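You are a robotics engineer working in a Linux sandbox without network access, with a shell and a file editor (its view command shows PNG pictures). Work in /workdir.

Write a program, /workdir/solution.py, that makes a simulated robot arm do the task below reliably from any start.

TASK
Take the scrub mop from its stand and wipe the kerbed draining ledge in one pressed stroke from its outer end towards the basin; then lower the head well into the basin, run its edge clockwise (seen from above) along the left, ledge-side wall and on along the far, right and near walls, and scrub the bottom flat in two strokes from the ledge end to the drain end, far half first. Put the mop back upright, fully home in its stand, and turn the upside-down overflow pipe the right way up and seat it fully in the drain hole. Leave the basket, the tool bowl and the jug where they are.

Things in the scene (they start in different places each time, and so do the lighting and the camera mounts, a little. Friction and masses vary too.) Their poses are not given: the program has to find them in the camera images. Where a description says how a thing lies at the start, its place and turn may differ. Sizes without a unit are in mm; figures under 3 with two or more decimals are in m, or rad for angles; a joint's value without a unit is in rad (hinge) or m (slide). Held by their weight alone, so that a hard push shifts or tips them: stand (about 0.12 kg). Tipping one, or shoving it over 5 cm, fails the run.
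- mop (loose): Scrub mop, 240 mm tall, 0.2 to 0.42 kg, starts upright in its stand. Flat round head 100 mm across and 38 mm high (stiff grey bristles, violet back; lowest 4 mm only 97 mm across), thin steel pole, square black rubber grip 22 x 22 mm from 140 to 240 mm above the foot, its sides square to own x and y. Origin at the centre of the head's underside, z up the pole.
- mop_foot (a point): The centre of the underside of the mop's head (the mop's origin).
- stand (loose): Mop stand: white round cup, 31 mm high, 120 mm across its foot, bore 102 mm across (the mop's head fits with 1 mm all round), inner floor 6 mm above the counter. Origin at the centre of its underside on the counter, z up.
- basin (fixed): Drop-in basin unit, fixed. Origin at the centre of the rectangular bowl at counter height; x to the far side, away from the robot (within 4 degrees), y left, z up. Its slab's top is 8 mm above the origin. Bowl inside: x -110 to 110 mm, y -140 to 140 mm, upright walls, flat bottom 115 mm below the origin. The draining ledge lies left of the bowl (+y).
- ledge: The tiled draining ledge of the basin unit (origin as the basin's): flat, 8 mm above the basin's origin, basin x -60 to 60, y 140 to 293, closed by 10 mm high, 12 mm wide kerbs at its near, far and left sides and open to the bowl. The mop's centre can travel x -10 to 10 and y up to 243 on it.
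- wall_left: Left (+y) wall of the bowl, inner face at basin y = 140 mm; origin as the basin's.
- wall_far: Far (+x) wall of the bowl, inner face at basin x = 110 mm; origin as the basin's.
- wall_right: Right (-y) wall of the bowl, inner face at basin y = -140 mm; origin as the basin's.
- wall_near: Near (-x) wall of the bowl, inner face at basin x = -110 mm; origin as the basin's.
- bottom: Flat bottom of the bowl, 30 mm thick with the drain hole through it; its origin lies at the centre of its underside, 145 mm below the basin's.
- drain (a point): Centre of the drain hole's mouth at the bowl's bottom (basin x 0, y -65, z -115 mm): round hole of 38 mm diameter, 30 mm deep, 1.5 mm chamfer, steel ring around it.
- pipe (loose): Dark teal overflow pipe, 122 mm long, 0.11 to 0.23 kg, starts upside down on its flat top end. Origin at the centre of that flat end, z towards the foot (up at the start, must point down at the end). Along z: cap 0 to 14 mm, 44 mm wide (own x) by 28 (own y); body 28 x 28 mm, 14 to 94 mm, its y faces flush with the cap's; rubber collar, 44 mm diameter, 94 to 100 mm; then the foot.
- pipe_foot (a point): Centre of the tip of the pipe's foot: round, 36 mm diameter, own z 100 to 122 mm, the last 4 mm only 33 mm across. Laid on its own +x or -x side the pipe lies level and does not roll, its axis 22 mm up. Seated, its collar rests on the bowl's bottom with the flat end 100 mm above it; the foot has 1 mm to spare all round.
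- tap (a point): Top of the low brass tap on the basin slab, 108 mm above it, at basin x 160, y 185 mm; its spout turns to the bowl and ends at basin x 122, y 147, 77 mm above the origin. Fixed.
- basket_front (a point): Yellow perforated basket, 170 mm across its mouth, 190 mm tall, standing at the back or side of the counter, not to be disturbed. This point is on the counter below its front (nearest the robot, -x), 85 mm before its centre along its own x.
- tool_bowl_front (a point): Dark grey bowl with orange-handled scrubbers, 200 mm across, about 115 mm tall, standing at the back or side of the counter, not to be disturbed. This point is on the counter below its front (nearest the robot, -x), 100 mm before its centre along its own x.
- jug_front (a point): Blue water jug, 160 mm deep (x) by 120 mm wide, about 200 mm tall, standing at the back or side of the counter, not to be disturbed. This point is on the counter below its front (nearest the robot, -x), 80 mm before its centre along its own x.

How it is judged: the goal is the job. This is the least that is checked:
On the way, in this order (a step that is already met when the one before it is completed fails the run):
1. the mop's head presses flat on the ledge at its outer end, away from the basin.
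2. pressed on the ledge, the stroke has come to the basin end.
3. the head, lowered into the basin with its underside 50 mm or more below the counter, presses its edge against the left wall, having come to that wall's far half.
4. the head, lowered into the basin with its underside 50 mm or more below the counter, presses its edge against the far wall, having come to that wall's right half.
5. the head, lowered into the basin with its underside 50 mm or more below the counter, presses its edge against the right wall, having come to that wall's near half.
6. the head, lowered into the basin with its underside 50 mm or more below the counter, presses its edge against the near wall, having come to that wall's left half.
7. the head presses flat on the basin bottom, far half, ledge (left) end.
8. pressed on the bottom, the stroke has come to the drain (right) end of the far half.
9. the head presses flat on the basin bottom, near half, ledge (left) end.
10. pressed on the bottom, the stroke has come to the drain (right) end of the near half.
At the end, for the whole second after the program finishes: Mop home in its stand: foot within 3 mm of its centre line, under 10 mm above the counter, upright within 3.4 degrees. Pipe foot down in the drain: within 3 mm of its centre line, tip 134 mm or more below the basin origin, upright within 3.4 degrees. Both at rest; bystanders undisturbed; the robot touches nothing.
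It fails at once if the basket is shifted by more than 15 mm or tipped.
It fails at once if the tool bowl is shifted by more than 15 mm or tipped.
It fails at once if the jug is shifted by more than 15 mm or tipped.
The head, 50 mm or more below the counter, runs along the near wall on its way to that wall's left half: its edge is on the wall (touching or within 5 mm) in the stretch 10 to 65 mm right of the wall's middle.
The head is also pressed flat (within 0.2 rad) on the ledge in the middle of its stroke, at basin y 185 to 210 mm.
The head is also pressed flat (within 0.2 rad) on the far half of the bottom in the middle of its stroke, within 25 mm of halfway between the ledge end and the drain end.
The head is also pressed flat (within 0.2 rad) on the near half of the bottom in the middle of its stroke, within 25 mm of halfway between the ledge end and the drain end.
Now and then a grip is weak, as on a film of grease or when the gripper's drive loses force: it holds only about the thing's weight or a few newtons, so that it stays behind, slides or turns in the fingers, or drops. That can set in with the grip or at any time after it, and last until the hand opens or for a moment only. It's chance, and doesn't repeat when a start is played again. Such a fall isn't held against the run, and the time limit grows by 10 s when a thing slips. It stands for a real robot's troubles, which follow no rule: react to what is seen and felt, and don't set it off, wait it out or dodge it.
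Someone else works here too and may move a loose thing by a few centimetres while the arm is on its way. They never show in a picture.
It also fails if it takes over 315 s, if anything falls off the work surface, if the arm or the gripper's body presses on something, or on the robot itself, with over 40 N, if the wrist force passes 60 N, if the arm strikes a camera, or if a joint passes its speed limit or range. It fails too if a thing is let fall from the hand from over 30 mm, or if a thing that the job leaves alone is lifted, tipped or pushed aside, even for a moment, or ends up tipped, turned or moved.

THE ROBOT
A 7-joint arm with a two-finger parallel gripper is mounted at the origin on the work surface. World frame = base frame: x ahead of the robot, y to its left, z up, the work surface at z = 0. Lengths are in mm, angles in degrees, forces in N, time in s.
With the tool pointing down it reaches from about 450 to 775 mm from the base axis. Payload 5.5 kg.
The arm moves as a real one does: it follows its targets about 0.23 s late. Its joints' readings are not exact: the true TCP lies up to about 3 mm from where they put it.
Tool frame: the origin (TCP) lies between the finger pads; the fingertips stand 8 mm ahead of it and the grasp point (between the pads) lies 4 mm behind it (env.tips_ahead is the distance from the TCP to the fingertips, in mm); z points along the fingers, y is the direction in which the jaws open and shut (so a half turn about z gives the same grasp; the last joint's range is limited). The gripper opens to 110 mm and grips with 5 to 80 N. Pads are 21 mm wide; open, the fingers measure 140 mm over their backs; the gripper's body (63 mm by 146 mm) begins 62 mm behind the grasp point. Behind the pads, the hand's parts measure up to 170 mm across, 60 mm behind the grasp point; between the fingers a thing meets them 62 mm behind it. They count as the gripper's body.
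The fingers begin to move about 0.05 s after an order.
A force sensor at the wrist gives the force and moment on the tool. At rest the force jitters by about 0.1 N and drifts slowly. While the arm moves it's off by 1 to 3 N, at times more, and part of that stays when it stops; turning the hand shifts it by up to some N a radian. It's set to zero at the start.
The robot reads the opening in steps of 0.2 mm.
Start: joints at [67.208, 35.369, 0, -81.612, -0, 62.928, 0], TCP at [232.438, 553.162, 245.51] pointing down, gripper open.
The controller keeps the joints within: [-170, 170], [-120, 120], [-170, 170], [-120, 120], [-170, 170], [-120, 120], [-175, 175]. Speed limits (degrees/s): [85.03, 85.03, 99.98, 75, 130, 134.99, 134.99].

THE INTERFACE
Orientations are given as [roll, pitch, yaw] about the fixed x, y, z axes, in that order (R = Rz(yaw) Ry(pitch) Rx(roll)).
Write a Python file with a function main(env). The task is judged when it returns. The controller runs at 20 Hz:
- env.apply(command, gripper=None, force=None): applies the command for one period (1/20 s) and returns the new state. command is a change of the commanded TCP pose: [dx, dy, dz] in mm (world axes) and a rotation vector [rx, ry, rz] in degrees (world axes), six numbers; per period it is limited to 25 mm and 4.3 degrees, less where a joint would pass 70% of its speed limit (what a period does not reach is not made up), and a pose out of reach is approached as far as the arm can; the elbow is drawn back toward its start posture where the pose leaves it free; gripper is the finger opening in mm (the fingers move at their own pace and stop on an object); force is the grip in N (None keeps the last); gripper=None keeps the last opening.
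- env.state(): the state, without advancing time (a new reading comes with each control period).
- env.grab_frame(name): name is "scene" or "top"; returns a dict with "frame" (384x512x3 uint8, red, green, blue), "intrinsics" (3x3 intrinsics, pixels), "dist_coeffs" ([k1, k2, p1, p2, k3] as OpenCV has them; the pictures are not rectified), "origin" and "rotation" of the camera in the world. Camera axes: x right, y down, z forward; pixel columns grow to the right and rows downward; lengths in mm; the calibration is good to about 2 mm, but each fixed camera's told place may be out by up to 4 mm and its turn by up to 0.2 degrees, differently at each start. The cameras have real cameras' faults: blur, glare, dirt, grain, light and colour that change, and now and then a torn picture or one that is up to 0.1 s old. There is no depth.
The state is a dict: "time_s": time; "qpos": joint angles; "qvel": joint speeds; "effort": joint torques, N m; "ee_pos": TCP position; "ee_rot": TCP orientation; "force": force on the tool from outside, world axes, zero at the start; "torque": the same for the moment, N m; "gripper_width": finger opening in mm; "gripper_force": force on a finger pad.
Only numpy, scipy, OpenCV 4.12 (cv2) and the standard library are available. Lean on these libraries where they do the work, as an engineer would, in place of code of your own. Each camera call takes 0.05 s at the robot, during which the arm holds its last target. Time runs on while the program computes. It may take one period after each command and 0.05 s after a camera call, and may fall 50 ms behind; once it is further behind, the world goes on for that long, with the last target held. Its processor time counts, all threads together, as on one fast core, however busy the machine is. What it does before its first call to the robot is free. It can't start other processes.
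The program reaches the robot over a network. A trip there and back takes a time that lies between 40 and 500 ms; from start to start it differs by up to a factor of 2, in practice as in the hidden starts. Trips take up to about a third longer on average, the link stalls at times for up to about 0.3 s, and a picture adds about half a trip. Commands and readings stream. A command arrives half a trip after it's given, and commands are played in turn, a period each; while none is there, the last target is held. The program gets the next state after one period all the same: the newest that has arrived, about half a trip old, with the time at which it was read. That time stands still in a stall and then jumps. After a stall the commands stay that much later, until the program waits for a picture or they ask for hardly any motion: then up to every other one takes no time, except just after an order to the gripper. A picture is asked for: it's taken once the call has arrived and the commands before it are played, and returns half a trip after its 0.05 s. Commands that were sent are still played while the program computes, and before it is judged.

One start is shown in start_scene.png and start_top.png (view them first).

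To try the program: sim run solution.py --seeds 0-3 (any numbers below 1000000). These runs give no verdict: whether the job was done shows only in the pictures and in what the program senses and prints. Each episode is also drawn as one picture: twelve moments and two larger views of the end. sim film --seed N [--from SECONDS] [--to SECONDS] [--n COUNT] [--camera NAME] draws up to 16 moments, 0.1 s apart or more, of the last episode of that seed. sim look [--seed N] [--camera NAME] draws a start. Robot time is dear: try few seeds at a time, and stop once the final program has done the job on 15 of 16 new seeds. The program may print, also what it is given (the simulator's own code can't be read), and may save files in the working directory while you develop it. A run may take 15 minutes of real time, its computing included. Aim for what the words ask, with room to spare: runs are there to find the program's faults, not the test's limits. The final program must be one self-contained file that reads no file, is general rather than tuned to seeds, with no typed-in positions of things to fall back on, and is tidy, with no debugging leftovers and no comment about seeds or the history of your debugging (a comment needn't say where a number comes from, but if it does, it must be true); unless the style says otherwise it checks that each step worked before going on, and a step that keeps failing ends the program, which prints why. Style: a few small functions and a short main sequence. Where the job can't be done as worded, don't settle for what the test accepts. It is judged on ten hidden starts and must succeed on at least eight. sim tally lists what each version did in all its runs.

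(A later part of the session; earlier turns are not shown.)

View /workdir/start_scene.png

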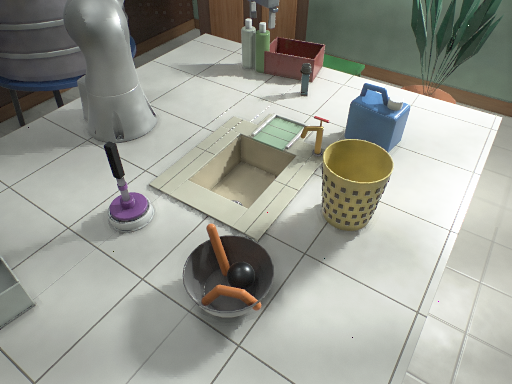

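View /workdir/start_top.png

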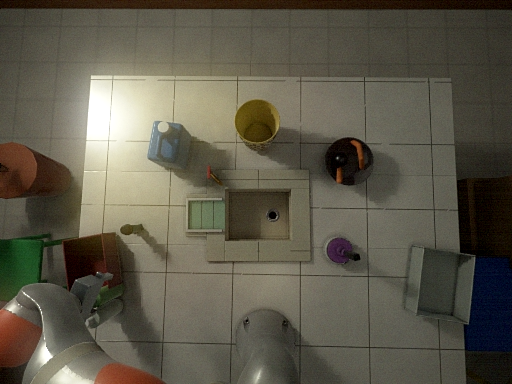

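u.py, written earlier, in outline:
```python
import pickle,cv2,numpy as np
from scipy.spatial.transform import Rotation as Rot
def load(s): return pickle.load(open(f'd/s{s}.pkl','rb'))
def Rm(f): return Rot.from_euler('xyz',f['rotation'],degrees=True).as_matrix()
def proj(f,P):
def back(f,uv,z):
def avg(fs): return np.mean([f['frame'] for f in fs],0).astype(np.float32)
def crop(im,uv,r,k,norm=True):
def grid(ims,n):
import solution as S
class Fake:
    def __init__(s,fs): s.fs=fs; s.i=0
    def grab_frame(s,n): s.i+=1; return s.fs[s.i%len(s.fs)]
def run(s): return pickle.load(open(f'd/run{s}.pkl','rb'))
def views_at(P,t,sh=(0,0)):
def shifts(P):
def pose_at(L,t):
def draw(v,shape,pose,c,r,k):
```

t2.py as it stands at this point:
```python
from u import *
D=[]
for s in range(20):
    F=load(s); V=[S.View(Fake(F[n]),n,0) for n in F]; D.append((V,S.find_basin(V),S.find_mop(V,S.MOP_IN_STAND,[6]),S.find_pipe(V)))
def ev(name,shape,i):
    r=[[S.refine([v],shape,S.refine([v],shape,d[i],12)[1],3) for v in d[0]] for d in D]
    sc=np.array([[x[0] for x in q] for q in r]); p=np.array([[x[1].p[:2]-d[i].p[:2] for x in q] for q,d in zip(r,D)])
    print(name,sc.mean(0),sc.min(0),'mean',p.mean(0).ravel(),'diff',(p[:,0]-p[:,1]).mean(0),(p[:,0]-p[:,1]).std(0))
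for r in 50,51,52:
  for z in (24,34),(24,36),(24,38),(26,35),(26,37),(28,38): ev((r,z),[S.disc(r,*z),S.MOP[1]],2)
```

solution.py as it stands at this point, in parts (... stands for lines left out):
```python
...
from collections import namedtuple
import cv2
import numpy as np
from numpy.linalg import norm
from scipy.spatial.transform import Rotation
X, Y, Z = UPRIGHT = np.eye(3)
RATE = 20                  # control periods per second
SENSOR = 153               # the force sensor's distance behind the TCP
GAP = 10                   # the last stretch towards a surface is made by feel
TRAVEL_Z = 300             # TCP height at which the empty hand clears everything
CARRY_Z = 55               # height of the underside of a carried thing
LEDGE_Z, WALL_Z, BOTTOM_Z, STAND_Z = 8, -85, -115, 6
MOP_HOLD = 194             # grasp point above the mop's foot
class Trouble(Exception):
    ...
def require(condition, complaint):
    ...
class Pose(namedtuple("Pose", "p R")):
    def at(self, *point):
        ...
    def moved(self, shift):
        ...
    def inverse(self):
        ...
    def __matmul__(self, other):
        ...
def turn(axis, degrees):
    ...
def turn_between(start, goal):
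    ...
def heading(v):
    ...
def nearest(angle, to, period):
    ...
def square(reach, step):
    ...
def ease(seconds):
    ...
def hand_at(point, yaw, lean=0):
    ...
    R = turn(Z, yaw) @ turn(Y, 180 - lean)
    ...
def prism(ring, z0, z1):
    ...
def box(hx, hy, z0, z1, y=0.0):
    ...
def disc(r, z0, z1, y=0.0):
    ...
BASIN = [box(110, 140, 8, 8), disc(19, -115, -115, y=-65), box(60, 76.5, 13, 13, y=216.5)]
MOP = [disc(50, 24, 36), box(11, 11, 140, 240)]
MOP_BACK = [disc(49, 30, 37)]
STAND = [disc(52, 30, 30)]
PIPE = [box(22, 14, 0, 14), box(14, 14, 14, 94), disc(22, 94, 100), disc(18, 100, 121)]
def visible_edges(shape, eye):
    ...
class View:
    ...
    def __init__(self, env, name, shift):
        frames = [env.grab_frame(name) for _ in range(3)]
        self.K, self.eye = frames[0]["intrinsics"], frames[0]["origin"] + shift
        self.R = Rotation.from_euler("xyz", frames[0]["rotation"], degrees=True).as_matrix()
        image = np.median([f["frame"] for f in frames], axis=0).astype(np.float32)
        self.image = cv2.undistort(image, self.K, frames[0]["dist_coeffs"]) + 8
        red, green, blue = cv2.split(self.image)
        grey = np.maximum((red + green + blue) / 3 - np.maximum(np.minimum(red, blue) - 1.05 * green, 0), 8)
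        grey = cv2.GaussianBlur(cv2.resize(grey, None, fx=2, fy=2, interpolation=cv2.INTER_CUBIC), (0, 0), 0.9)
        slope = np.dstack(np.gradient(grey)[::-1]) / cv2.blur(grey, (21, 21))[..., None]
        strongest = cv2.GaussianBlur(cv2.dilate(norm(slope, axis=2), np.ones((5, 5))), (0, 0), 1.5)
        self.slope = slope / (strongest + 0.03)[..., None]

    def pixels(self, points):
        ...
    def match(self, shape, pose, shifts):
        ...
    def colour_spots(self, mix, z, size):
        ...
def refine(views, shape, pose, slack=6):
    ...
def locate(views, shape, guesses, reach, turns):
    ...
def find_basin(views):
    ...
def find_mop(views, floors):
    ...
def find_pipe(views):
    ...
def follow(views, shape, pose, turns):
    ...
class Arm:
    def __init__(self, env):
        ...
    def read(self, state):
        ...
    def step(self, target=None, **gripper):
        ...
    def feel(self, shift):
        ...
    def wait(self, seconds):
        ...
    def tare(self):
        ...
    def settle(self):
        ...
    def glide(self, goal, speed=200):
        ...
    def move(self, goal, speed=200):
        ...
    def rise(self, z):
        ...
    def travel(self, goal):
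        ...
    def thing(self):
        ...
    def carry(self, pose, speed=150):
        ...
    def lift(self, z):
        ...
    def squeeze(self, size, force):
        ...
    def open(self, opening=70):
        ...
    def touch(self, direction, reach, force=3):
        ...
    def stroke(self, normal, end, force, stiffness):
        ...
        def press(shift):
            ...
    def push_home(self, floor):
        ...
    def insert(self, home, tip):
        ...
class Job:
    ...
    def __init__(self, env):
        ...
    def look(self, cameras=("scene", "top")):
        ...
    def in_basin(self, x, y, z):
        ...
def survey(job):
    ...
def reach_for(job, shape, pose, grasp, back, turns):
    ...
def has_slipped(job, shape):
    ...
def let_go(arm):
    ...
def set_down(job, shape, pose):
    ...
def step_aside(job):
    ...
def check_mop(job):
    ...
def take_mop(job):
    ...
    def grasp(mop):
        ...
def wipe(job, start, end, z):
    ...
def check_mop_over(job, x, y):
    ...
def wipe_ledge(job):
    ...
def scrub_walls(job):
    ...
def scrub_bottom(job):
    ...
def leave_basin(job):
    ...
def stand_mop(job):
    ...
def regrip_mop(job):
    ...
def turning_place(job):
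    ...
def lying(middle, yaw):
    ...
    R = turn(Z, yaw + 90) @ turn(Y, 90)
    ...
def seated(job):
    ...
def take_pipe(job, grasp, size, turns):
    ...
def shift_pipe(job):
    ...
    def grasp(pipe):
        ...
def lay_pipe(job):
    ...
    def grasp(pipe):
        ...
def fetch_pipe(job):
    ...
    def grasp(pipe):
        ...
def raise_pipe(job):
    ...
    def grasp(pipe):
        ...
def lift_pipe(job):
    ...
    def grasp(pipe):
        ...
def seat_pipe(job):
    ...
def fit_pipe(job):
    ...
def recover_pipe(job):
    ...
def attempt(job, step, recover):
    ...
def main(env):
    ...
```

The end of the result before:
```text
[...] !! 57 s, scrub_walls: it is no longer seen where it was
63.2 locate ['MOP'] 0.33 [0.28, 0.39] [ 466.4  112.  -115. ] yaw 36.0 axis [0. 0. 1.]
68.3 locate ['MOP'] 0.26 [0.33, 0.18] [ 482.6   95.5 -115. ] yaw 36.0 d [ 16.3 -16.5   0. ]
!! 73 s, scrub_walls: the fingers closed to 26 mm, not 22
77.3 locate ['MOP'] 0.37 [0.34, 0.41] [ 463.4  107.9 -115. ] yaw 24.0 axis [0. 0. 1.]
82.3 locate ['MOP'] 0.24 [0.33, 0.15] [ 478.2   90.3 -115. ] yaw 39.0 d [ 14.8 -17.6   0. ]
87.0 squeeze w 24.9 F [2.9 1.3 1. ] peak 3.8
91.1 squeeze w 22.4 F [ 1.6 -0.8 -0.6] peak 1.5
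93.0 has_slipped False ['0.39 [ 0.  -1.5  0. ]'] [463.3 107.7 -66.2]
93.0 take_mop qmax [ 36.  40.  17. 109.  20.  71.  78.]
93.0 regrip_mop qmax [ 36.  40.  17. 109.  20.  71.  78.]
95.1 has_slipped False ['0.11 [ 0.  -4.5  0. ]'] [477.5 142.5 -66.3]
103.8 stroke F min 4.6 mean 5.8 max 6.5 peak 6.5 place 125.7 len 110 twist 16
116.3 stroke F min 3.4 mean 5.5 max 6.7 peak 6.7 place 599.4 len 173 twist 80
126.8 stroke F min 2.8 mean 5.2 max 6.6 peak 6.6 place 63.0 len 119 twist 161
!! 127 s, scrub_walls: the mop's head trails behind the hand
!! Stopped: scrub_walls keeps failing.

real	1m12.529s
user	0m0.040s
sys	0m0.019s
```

```bash
cd /workdir; python3 - <<'E'
from u import *
L,P=run(1); dump(L,39,58,10); print(); dump(L,97,127,12)
E
```

View /workdir/pics/film_25_1.png

```text
/scrub_walls 39.03 [477.3 143.3 204.6] [-1.3  0.7 -3.5] [0.   0.   0.01] 21.5 71
/scrub_walls 39.54 [475.9 144.6 166.9] [-0.8  0.  -3.5] [0.01 0.01 0.  ] 21.5 71
/scrub_walls 40.03 [474.3 145.8 126.5] [-0.1 -0.7 -4.6] [0.01 0.01 0.01] 21.5 71
/scrub_walls 40.53 [473.4 146.6 106.3] [-0.9  0.1 -4.1] [0.01 0.01 0.  ] 21.5 71
/scrub_walls 41.03 [473.4 146.6 104.9] [-0.6 -0.1 -3.8] [ 0.01  0.01 -0.  ] 21.5 71
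/scrub_walls/stroke 41.54 [473.3 147.4 104.9] [-1.  -0.1 -3.5] [0.01 0.   0.  ] 21.5 71
/scrub_walls/stroke 42.03 [473.2 149.8 104.9] [-0.8  0.  -3.8] [0.01 0.01 0.01] 21.5 71
/scrub_walls/stroke 42.53 [473.  152.2 104.9] [-0.7 -1.3 -3.6] [-0.45 -0.03  0.01] 21.5 71
/scrub_walls/stroke 43.03 [473.  153.9 104.9] [-0.7 -3.5 -4.1] [-1.18 -0.08  0.  ] 21.5 71
/scrub_walls/stroke 43.53 [472.9 154.2 104.9] [-1.  -3.9 -3.2] [-1.35 -0.08 -0.  ] 21.5 71
/scrub_walls/stroke 44.04 [473.7 154.9 104.9] [-1.  -4.8 -3.1] [-1.65 -0.02  0.01] 21.5 71
/scrub_walls/stroke 44.54 [482.3 155.9 104.8] [-1.  -5.3 -2.9] [-1.81 -0.01  0.06] 21.5 71
/scrub_walls/stroke 45.03 [499.5 157.3 104.8] [-1.2 -5.2 -4.5] [-1.79  0.05  0.16] 21.5 71
/scrub_walls/stroke 45.53 [522.5 159.  104.8] [-1.4 -5.7 -4. ] [-1.88  0.06  0.22] 21.5 71
/scrub_walls/stroke 46.04 [546.9 160.7 104.8] [-1.1 -5.8 -3.9] [-1.98  0.07  0.23] 21.5 71
/scrub_walls/stroke 46.54 [567.1 162.  104.8] [-1.8 -6.3 -3.7] [-2.22  0.09  0.26] 21.5 80
/scrub_walls/stroke 47.03 [579.3 162.7 104.8] [-1.7 -6.3 -3.8] [-2.26  0.09  0.27] 21.5 80
/scrub_walls/stroke 47.53 [582.4 162.8 104.8] [-1.6 -6.3 -3.9] [-2.19  0.08  0.27] 21.5 80
/regrip_mop 48.03 [580.  159.8 104.9] [-0.9 -0.2 -3.5] [ 0.03 -0.12  0.  ] 21.5 80
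/regrip_mop 48.53 [577.6 156.8 113.6] [-0.3  0.  -3.7] [ 0.05 -0.15  0.01] 21.5 80
/regrip_mop 49.03 [557.8 144.6 114.9] [-0.3 -0.3 -3.6] [ 0.05 -0.15  0.  ] 21.5 80
/regrip_mop 49.53 [523.9 123.9 114.9] [-0.7 -0.3 -3.9] [ 0.01 -0.09  0.01] 21.5 80
/regrip_mop 50.03 [512.6 117.1 114.9] [-0.8  0.  -3.8] [ 0.03 -0.12  0.  ] 21.5 80
/regrip_mop/set_down 51.36 [512.4 116.9 110.2] [-0.2 -0.3 -2.9] [ 0.03 -0.12  0.01] 21.5 80
/regrip_mop/set_down 51.86 [512.3 116.9  86.3] [-0.8 -0.4 -3.8] [ 0.03 -0.13  0.  ] 21.5 80
/regrip_mop/set_down 52.37 [512.3 116.9  84.9] [-0.8 -0.1 -3.7] [ 0.03 -0.13  0.  ] 21.5 80
/regrip_mop/set_down 52.86 [512.3 117.   84.2] [-1.2 -0.1  0.4] [ 0.02 -0.06  0.01] 21.5 80
/regrip_mop/set_down 53.36 [512.4 116.9  83.8] [-0.9 -0.1  0.2] [-0.  0.  0.] 69.7 0
/regrip_mop/set_down 53.86 [512.5 117.  109.6] [-0.3 -0.3 -0.9] [-0.   -0.    0.01] 69.9 0
/regrip_mop/take_mop 54.36 [512.6 117.  164.1] [-0.5 -0.2  0.6] [ 0.   -0.    0.01] 71.7 0
/regrip_mop/take_mop 54.86 [512.4 116.9 168.6] [-0.7 -0.3  0.1] [ 0.   -0.    0.01] 80.0 0
/regrip_mop/take_mop 55.36 [512.3 116.9 166.4] [-1.   0.   0.8] [ 0.   -0.    0.01] 80.0 0
/regrip_mop/take_mop 55.86 [512.3 117.  163. ] [-1.3  0.3  0.6] [0.01 0.   0.01] 80.0 0
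/regrip_mop/take_mop 56.36 [512.4 116.9 160.5] [-1.4  1.3  0.3] [ 0.02 -0.    0.02] 80.0 0
/regrip_mop/take_mop 56.86 [512.4 117.  160. ] [-1.3  1.2  0.2] [ 0.   -0.    0.02] 80.0 0

/scrub_walls 97.00 [473.4 146.3 105. ] [-0.9 -0.  -3.7] [0.01 0.03 0.01] 22.4 77
/scrub_walls/stroke 97.59 [473.3 146.8 104.9] [-0.9 -0.1 -3.6] [0.   0.03 0.01] 22.4 77
/scrub_walls/stroke 98.19 [473.1 149.6 104.9] [-0.6 -0.2 -3.6] [0.   0.03 0.01] 22.4 77
/scrub_walls/stroke 98.79 [472.9 152.5 104.9] [-0.6 -2.4 -3.8] [-0.68 -0.1  -0.01] 22.4 77
/scrub_walls/stroke 99.39 [472.9 153.2 104.9] [-0.4 -3.  -4. ] [-1.01 -0.12 -0.02] 22.4 77
/scrub_walls/stroke 99.99 [472.9 154.1 104.9] [ 0.  -4.9 -3.5] [-1.61 -0.26 -0.03] 22.4 77
/scrub_walls/stroke 100.59 [477.3 154.9 104.8] [-1.8 -5.  -4.1] [-1.71  0.2   0.03] 22.4 77
/scrub_walls/stroke 101.20 [495.6 156.5 104.8] [-1.2 -5.3 -3.5] [-1.99  0.21  0.04] 22.4 77
/scrub_walls/stroke 101.80 [522.8 158.3 104.8] [-1.2 -5.7 -3.4] [-2.09  0.22  0.03] 22.4 77
/scrub_walls/stroke 102.39 [551.  160.1 104.8] [-1.2 -6.5 -3.6] [-2.22  0.22  0.03] 22.4 77
/scrub_walls/stroke 102.99 [572.9 161.4 104.8] [-1.6 -6.4 -3.5] [-2.26  0.23  0.04] 22.4 77
/scrub_walls/stroke 103.59 [582.  161.8 104.8] [-1.4 -6.5 -3.8] [-2.23  0.22  0.04] 22.4 77
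/scrub_walls 104.19 [581.3 160.4 104.8] [-0.8 -3.4 -4.1] [-1.39  0.07  0.01] 22.4 77
/scrub_walls 104.80 [577.9 156.1 104.8] [-0.6 -0.2 -4.6] [ 0.    0.03 -0.  ] 22.4 77
/scrub_walls 105.39 [577.8 155.8 104.7] [ 0.6 -1.4 -3. ] [-0.88 -0.17 -0.02] 22.4 77
/scrub_walls 105.99 [578.  155.7 104.8] [ 1.4 -3.1 -4.3] [-1.11 -0.24 -0.01] 22.4 77
/scrub_walls 106.59 [578.  155.8 104.9] [ 1.  -2.9 -3.9] [-1.16 -0.25 -0.01] 22.4 77
/scrub_walls/stroke 107.19 [578.1 155.7 104.8] [ 0.7 -2.8 -3.9] [-1.18 -0.17 -0.01] 22.4 77
/scrub_walls/stroke 107.79 [580.6 155.8 104.8] [-0.1 -3.6 -4. ] [-1.3   0.12  0.03] 22.4 77
/scrub_walls/stroke 108.39 [583.6 156.  104.8] [ 0.1 -3.2 -3.9] [-1.32  0.13  0.04] 22.4 77
/scrub_walls/stroke 108.99 [586.6 156.2 104.8] [-0.2 -3.4 -3.8] [-1.32  0.13  0.03] 22.4 77
/scrub_walls/stroke 109.59 [588.5 156.3 104.7] [-2.1 -4.1 -3.9] [-1.62  0.93  0.04] 22.4 77
/scrub_walls/stroke 110.19 [588.8 156.3 104.7] [-3.1 -4.6 -3.1] [-1.67  1.2   0.05] 22.4 77
/scrub_walls/stroke 110.79 [589.6 155.6 104.6] [-4.1 -3.8 -3.7] [-1.48  1.49  0.04] 22.4 77
/scrub_walls/stroke 111.39 [590.9 147.9 104.7] [-2.9  1.  -4. ] [0.12 1.14 0.06] 22.4 77
/scrub_walls/stroke 111.99 [592.8 130.7 104.7] [-4.   1.1 -3.7] [0.13 1.56 0.08] 22.4 77
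/scrub_walls/stroke 112.60 [594.9 106.2 104.7] [-4.3  0.7 -3.9] [0.16 1.85 0.09] 22.4 77
/scrub_walls/stroke 113.19 [596.9  78.2 104.6] [-5.3  1.5 -4.4] [0.17 1.95 0.1 ] 22.2 78
/scrub_walls/stroke 113.80 [598.8  48.5 104.6] [-5.2  1.5 -4.4] [0.18 2.05 0.11] 22.2 78
/scrub_walls/stroke 114.39 [600.3  22.1 104.6] [-5.8  1.2 -4.5] [0.17 2.08 0.11] 22.2 78
/scrub_walls/stroke 114.99 [601.4   1.  104.6] [-5.6  1.1 -3.8] [0.16 2.06 0.1 ] 22.2 78
/scrub_walls/stroke 115.60 [602.1 -12.2 104.6] [-5.3  0.6 -4. ] [0.16 2.05 0.11] 22.2 78
/scrub_walls/stroke 116.19 [602.3 -15.8 104.6] [-5.5  0.9 -3.8] [0.17 2.05 0.11] 22.2 78
/scrub_walls 116.79 [598.6 -12.8 104.8] [-0.1  0.4 -3.8] [-0.06  0.24  0.02] 22.2 77
/scrub_walls 117.39 [596.5 -11.4 104.7] [-1.2  0.9 -4.1] [0.02 0.51 0.03] 22.2 77
/scrub_walls 118.00 [595.9 -11.3 104.5] [-5.7  2.1 -3.9] [0.17 1.89 0.06] 22.2 78
/scrub_walls 118.60 [596.2 -11.3 104.7] [-4.6  0.5 -4. ] [0.16 1.55 0.03] 22.0 78
/scrub_walls 119.20 [596.2 -11.3 104.7] [-4.9  0.5 -3.8] [0.15 1.5  0.04] 22.0 78
/scrub_walls/stroke 119.79 [596.2 -11.9 104.7] [-5.   0.3 -3.8] [0.16 1.5  0.03] 22.0 78
/scrub_walls/stroke 120.39 [596.4 -14.8 104.7] [-5.3  0.4 -3.8] [0.16 1.5  0.03] 22.0 78
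/scrub_walls/stroke 121.00 [596.6 -17.8 104.7] [-4.8  0.4 -4. ] [0.16 1.51 0.03] 22.0 78
/scrub_walls/stroke 121.59 [596.8 -20.8 104.7] [-5.2  0.7 -3.7] [0.16 1.52 0.03] 22.0 78
/scrub_walls/stroke 122.19 [596.8 -23.6 104.7] [-5.4  2.3 -3.6] [0.85 1.71 0.04] 22.0 78
/scrub_walls/stroke 122.79 [596.8 -24.8 104.6] [-5.8  4.1 -4.4] [1.51 1.86 0.04] 22.2 78
/scrub_walls/stroke 123.39 [590.1 -26.  104.8] [-0.9  3.5 -4.5] [1.31 0.16 0.04] 22.0 78
/scrub_walls/stroke 123.99 [570.7 -28.3 104.9] [ 0.   5.  -3.9] [ 1.87 -0.15  0.09] 22.0 78
/scrub_walls/stroke 124.59 [543.3 -30.7 104.9] [ 0.1  6.7 -3.7] [ 2.31 -0.2   0.12] 22.0 78
/scrub_walls/stroke 125.20 [514.2 -32.8 104.9] [ 0.3  6.1 -3.7] [ 2.39 -0.2   0.13] 22.0 78
/scrub_walls/stroke 125.79 [491.5 -34.2 104.9] [ 0.   6.8 -3.7] [ 2.49 -0.2   0.15] 22.0 79
/scrub_walls/stroke 126.39 [479.7 -34.9 104.9] [-0.1  6.8 -3.8] [ 2.48 -0.19  0.14] 22.0 79
/scrub_walls 126.99 [478.6 -34.8 104.9] [-0.3  6.6 -4.1] [ 2.42 -0.2   0.14] 22.0 78
```

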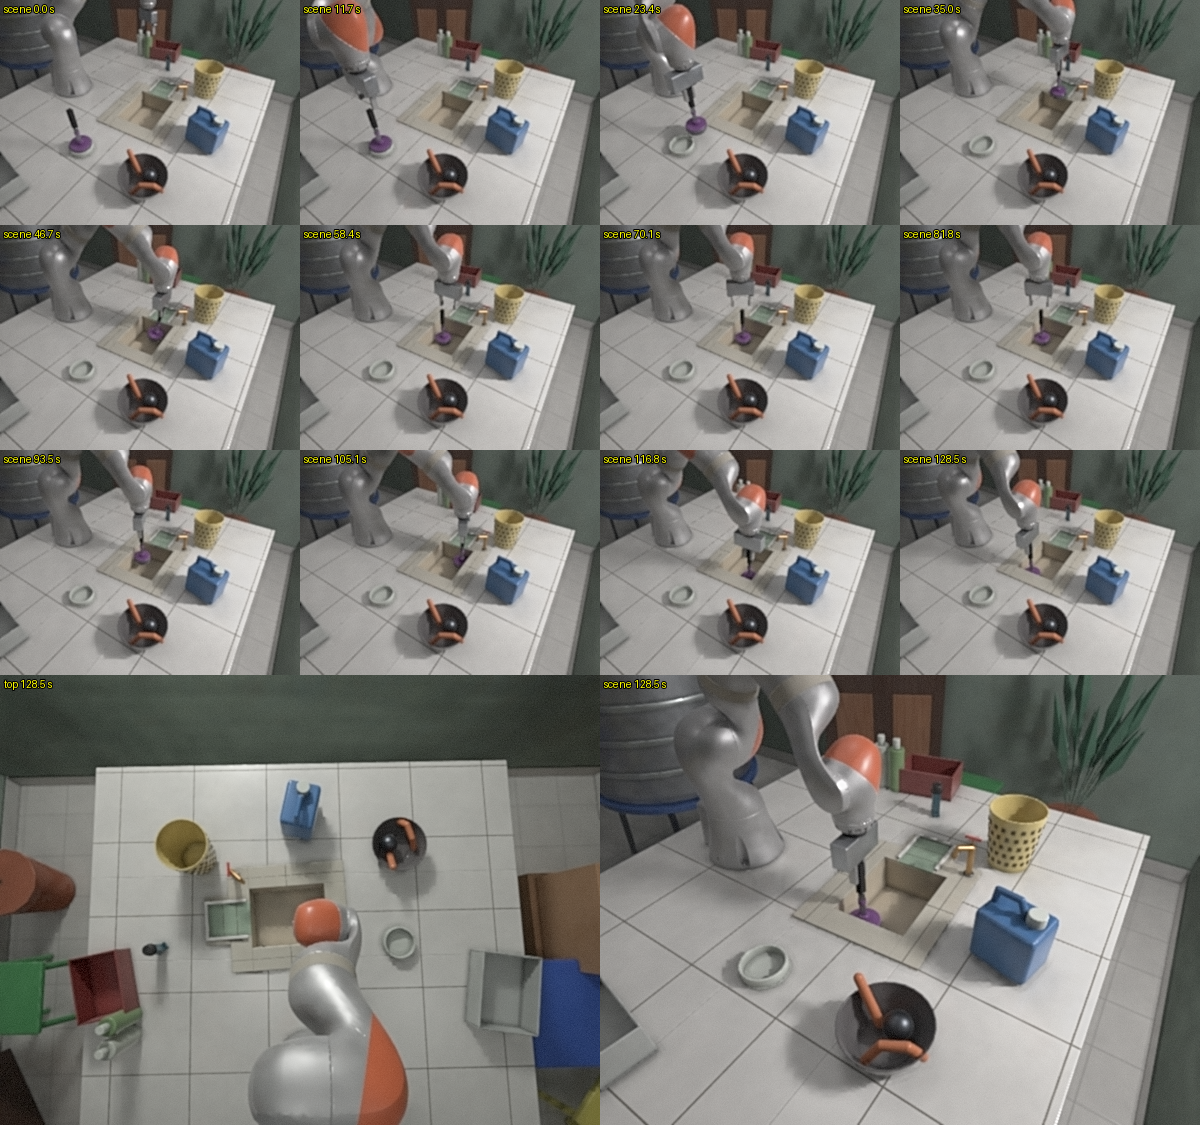

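```bash
cd /workdir; python3 - <<'E'
t=open('solution.py').read()
a="grey = np.maximum((red + green + blue) / 3 - np.maximum(np.minimum(red, blue) - 1.05 * green, 0), 8)"
print(a in t)
t=t.replace(a,"grey = (red + green + blue) * np.minimum(1.08 * green / np.minimum(red, blue), 1) ** 4")
open('solution.py','w').write(t)
E
sed -i 's/^for r in.*/ev("basin",S.BASIN,1); ev("pipe",S.PIPE,3); print([round(S.heading(d[2].R[:,0])) for d in D])\nfor r in 49,50,51:/; s/for z in .*: ev/for z in (22,35),(24,34),(24,36),(26,37): ev/' t2.py; python3 t2.py
python3 - <<'E'
from u import *
L,P=run(1); b,sh=shifts(P); print([(round(p[0]),p[1][0]) for p in P])
class A: pass
I=[]
for t,n,f in P:
    if n=='scene' and round(t) in (19,21,27,38,50,91,93,95):
        v=S.View(Fake([f]),'',sh[0]); j=A(); j.arm=A(); j.arm.pose=pose_at(L,t); j.arm.held=h=S.hand_at(194*S.Z,0).inverse(); j.look=lambda c:[v]; j.mop_bias=np.array([0,4,0.])
        r=S.has_slipped(j,S.MOP_BACK); m=j.arm.pose@j.arm.held
        print(t,r,m.p-(j.arm.pose@h).p,['%.2f %s'%(q[0],(q[1].p-m.p)[:2]) for q in [S.refine([v],[S.disc(*d)],m,9) for d in ((49,30,37),(49,28,37),(50,28,37),(50,28,38),(48,29,37))]]); I.append(draw(v,S.MOP,m,(0,0,100),48,4))
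for t in 57,63,68,82:
    V=views_at(P,t,sh); q=S.locate(V,S.MOP,[S.Pose(np.array([512,117,-115.]),S.UPRIGHT)],75,range(-45,45,3)); print(t,q[0],q[1].p,S.heading(q[1].R[:,0]),[S.refine([v],S.MOP,q[1])[0] for v in V]); I.append(draw(V[0],S.MOP,q[1],(0,0,100),48,4))
for t in 57,63:
    V=views_at(P,t,sh)
    for d in (52,30,30),(51,31,31),(51,29,29),(53,31,31): print(d,['%.2f %s'%(q[0],q[1].p) for q in [S.locate([v],[S.disc(*d)],[S.Pose(np.array([425,-336,0.]),S.UPRIGHT)],75,[0]) for v in V]])
cv2.imwrite('a.png',grid(I,4))
E
```

View /workdir/a.png

```text
True
[(0, 's'), (0, 't'), (10, 's'), (10, 't'), (19, 's'), (21, 's'), (27, 's'), (38, 's'), (50, 's'), (57, 's'), (57, 't'), (63, 's'), (63, 't'), (68, 's'), (68, 't'), (77, 's'), (77, 't'), (82, 's'), (82, 't'), (91, 's'), (93, 's'), (95, 's')]
19.3667 False [0. 0. 0.] ['0.50 [0.  4.5]', '0.53 [0.  4.5]', '0.61 [1.5 4.5]', '0.64 [3.  4.5]', '0.51 [-1.5  7.5]']
21.175 False [0. 0. 0.] ['0.62 [0. 6.]', '0.58 [-1.5  6. ]', '0.46 [-1.5  6. ]', '0.41 [-3.  6.]', '0.61 [-1.5  6. ]']
26.9417 False [0. 0. 0.] ['0.66 [-1.5  3. ]', '0.62 [-3.   4.5]', '0.52 [-3.  6.]', '0.47 [-3.  6.]', '0.68 [-1.5  3. ]']
37.5583 False [0. 0. 0.] ['0.65 [-1.5  3. ]', '0.60 [-3.   4.5]', '0.49 [-4.5  4.5]', '0.44 [-4.5  4.5]', '0.67 [-1.5  4.5]']
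50.1333 True [-40.68  -2.48  -1.71] ['0.56 [-3.  3.]', '0.51 [-3.   4.5]', '0.38 [-4.5  6. ]', '0.33 [-4.5  6. ]', '0.62 [-3.  3.]']
91.1417 False [0. 0. 0.] ['0.55 [3.  7.5]', '0.51 [1.5 7.5]', '0.41 [1.5 9. ]', '0.39 [0. 9.]', '0.59 [3.  7.5]']
92.9583 False [0. 0. 0.] ['0.62 [3. 6.]', '0.58 [3.  7.5]', '0.49 [1.5 7.5]', '0.44 [1.5 7.5]', '0.65 [3.  7.5]']
95.1083 False [0. 0. 0.] ['0.53 [3.  4.5]', '0.51 [3. 6.]', '0.42 [1.5 7.5]', '0.40 [1.5 7.5]', '0.57 [3.  4.5]']
57 0.21762954598134282 [ 468.  121. -115.] 24.0 [np.float64(0.4222534320657657), np.float64(0.013229801208943407)]
63 0.5273122064593184 [ 471.26  111.66 -115.  ] 3.0000000000000004 [np.float64(0.39556301356430856), np.float64(0.6533297270895347)]
68 0.2688957502279003 [ 467.27  119.06 -115.  ] 42.0 [np.float64(0.44396004392061084), np.float64(0.029457105256224286)]
82 0.2543128264207547 [ 463.1   115.03 -115.  ] 42.0 [np.float64(0.45311884437002503), np.float64(0.05623789946188858)]
(52, 30, 30) ['0.45 [ 424. -329.    0.]', '0.53 [ 424. -331.    0.]']
(51, 31, 31) ['0.57 [ 425. -330.    0.]', '0.67 [ 424. -330.    0.]']
(51, 29, 29) ['0.59 [ 424. -329.    0.]', '0.68 [ 424. -331.    0.]']
(53, 31, 31) ['0.24 [ 423. -329.    0.]', '0.30 [ 425. -331.    0.]']
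(52, 30, 30) ['0.43 [ 424. -329.    0.]', '0.52 [ 425. -331.    0.]']
(51, 31, 31) ['0.56 [ 426. -330.    0.]', '0.65 [ 425. -330.    0.]']
(51, 29, 29) ['0.57 [ 424. -329.    0.]', '0.66 [ 424. -331.    0.]']
(53, 31, 31) ['0.23 [ 423. -329.    0.]', '0.29 [ 426. -331.    0.]']
Traceback (most recent call last):
  File "/workdir/t2.py", line 4, in <module>
    F=load(s); V=[S.View(Fake(F[n]),n,0) for n in F]; D.append((V,S.find_basin(V),S.find_mop(V,S.MOP_IN_STAND,[6]),S.find_pipe(V)))
                                                                                               ^^^^^^^^^^^^^^
AttributeError: module 'solution' has no attribute 'MOP_IN_STAND'
```

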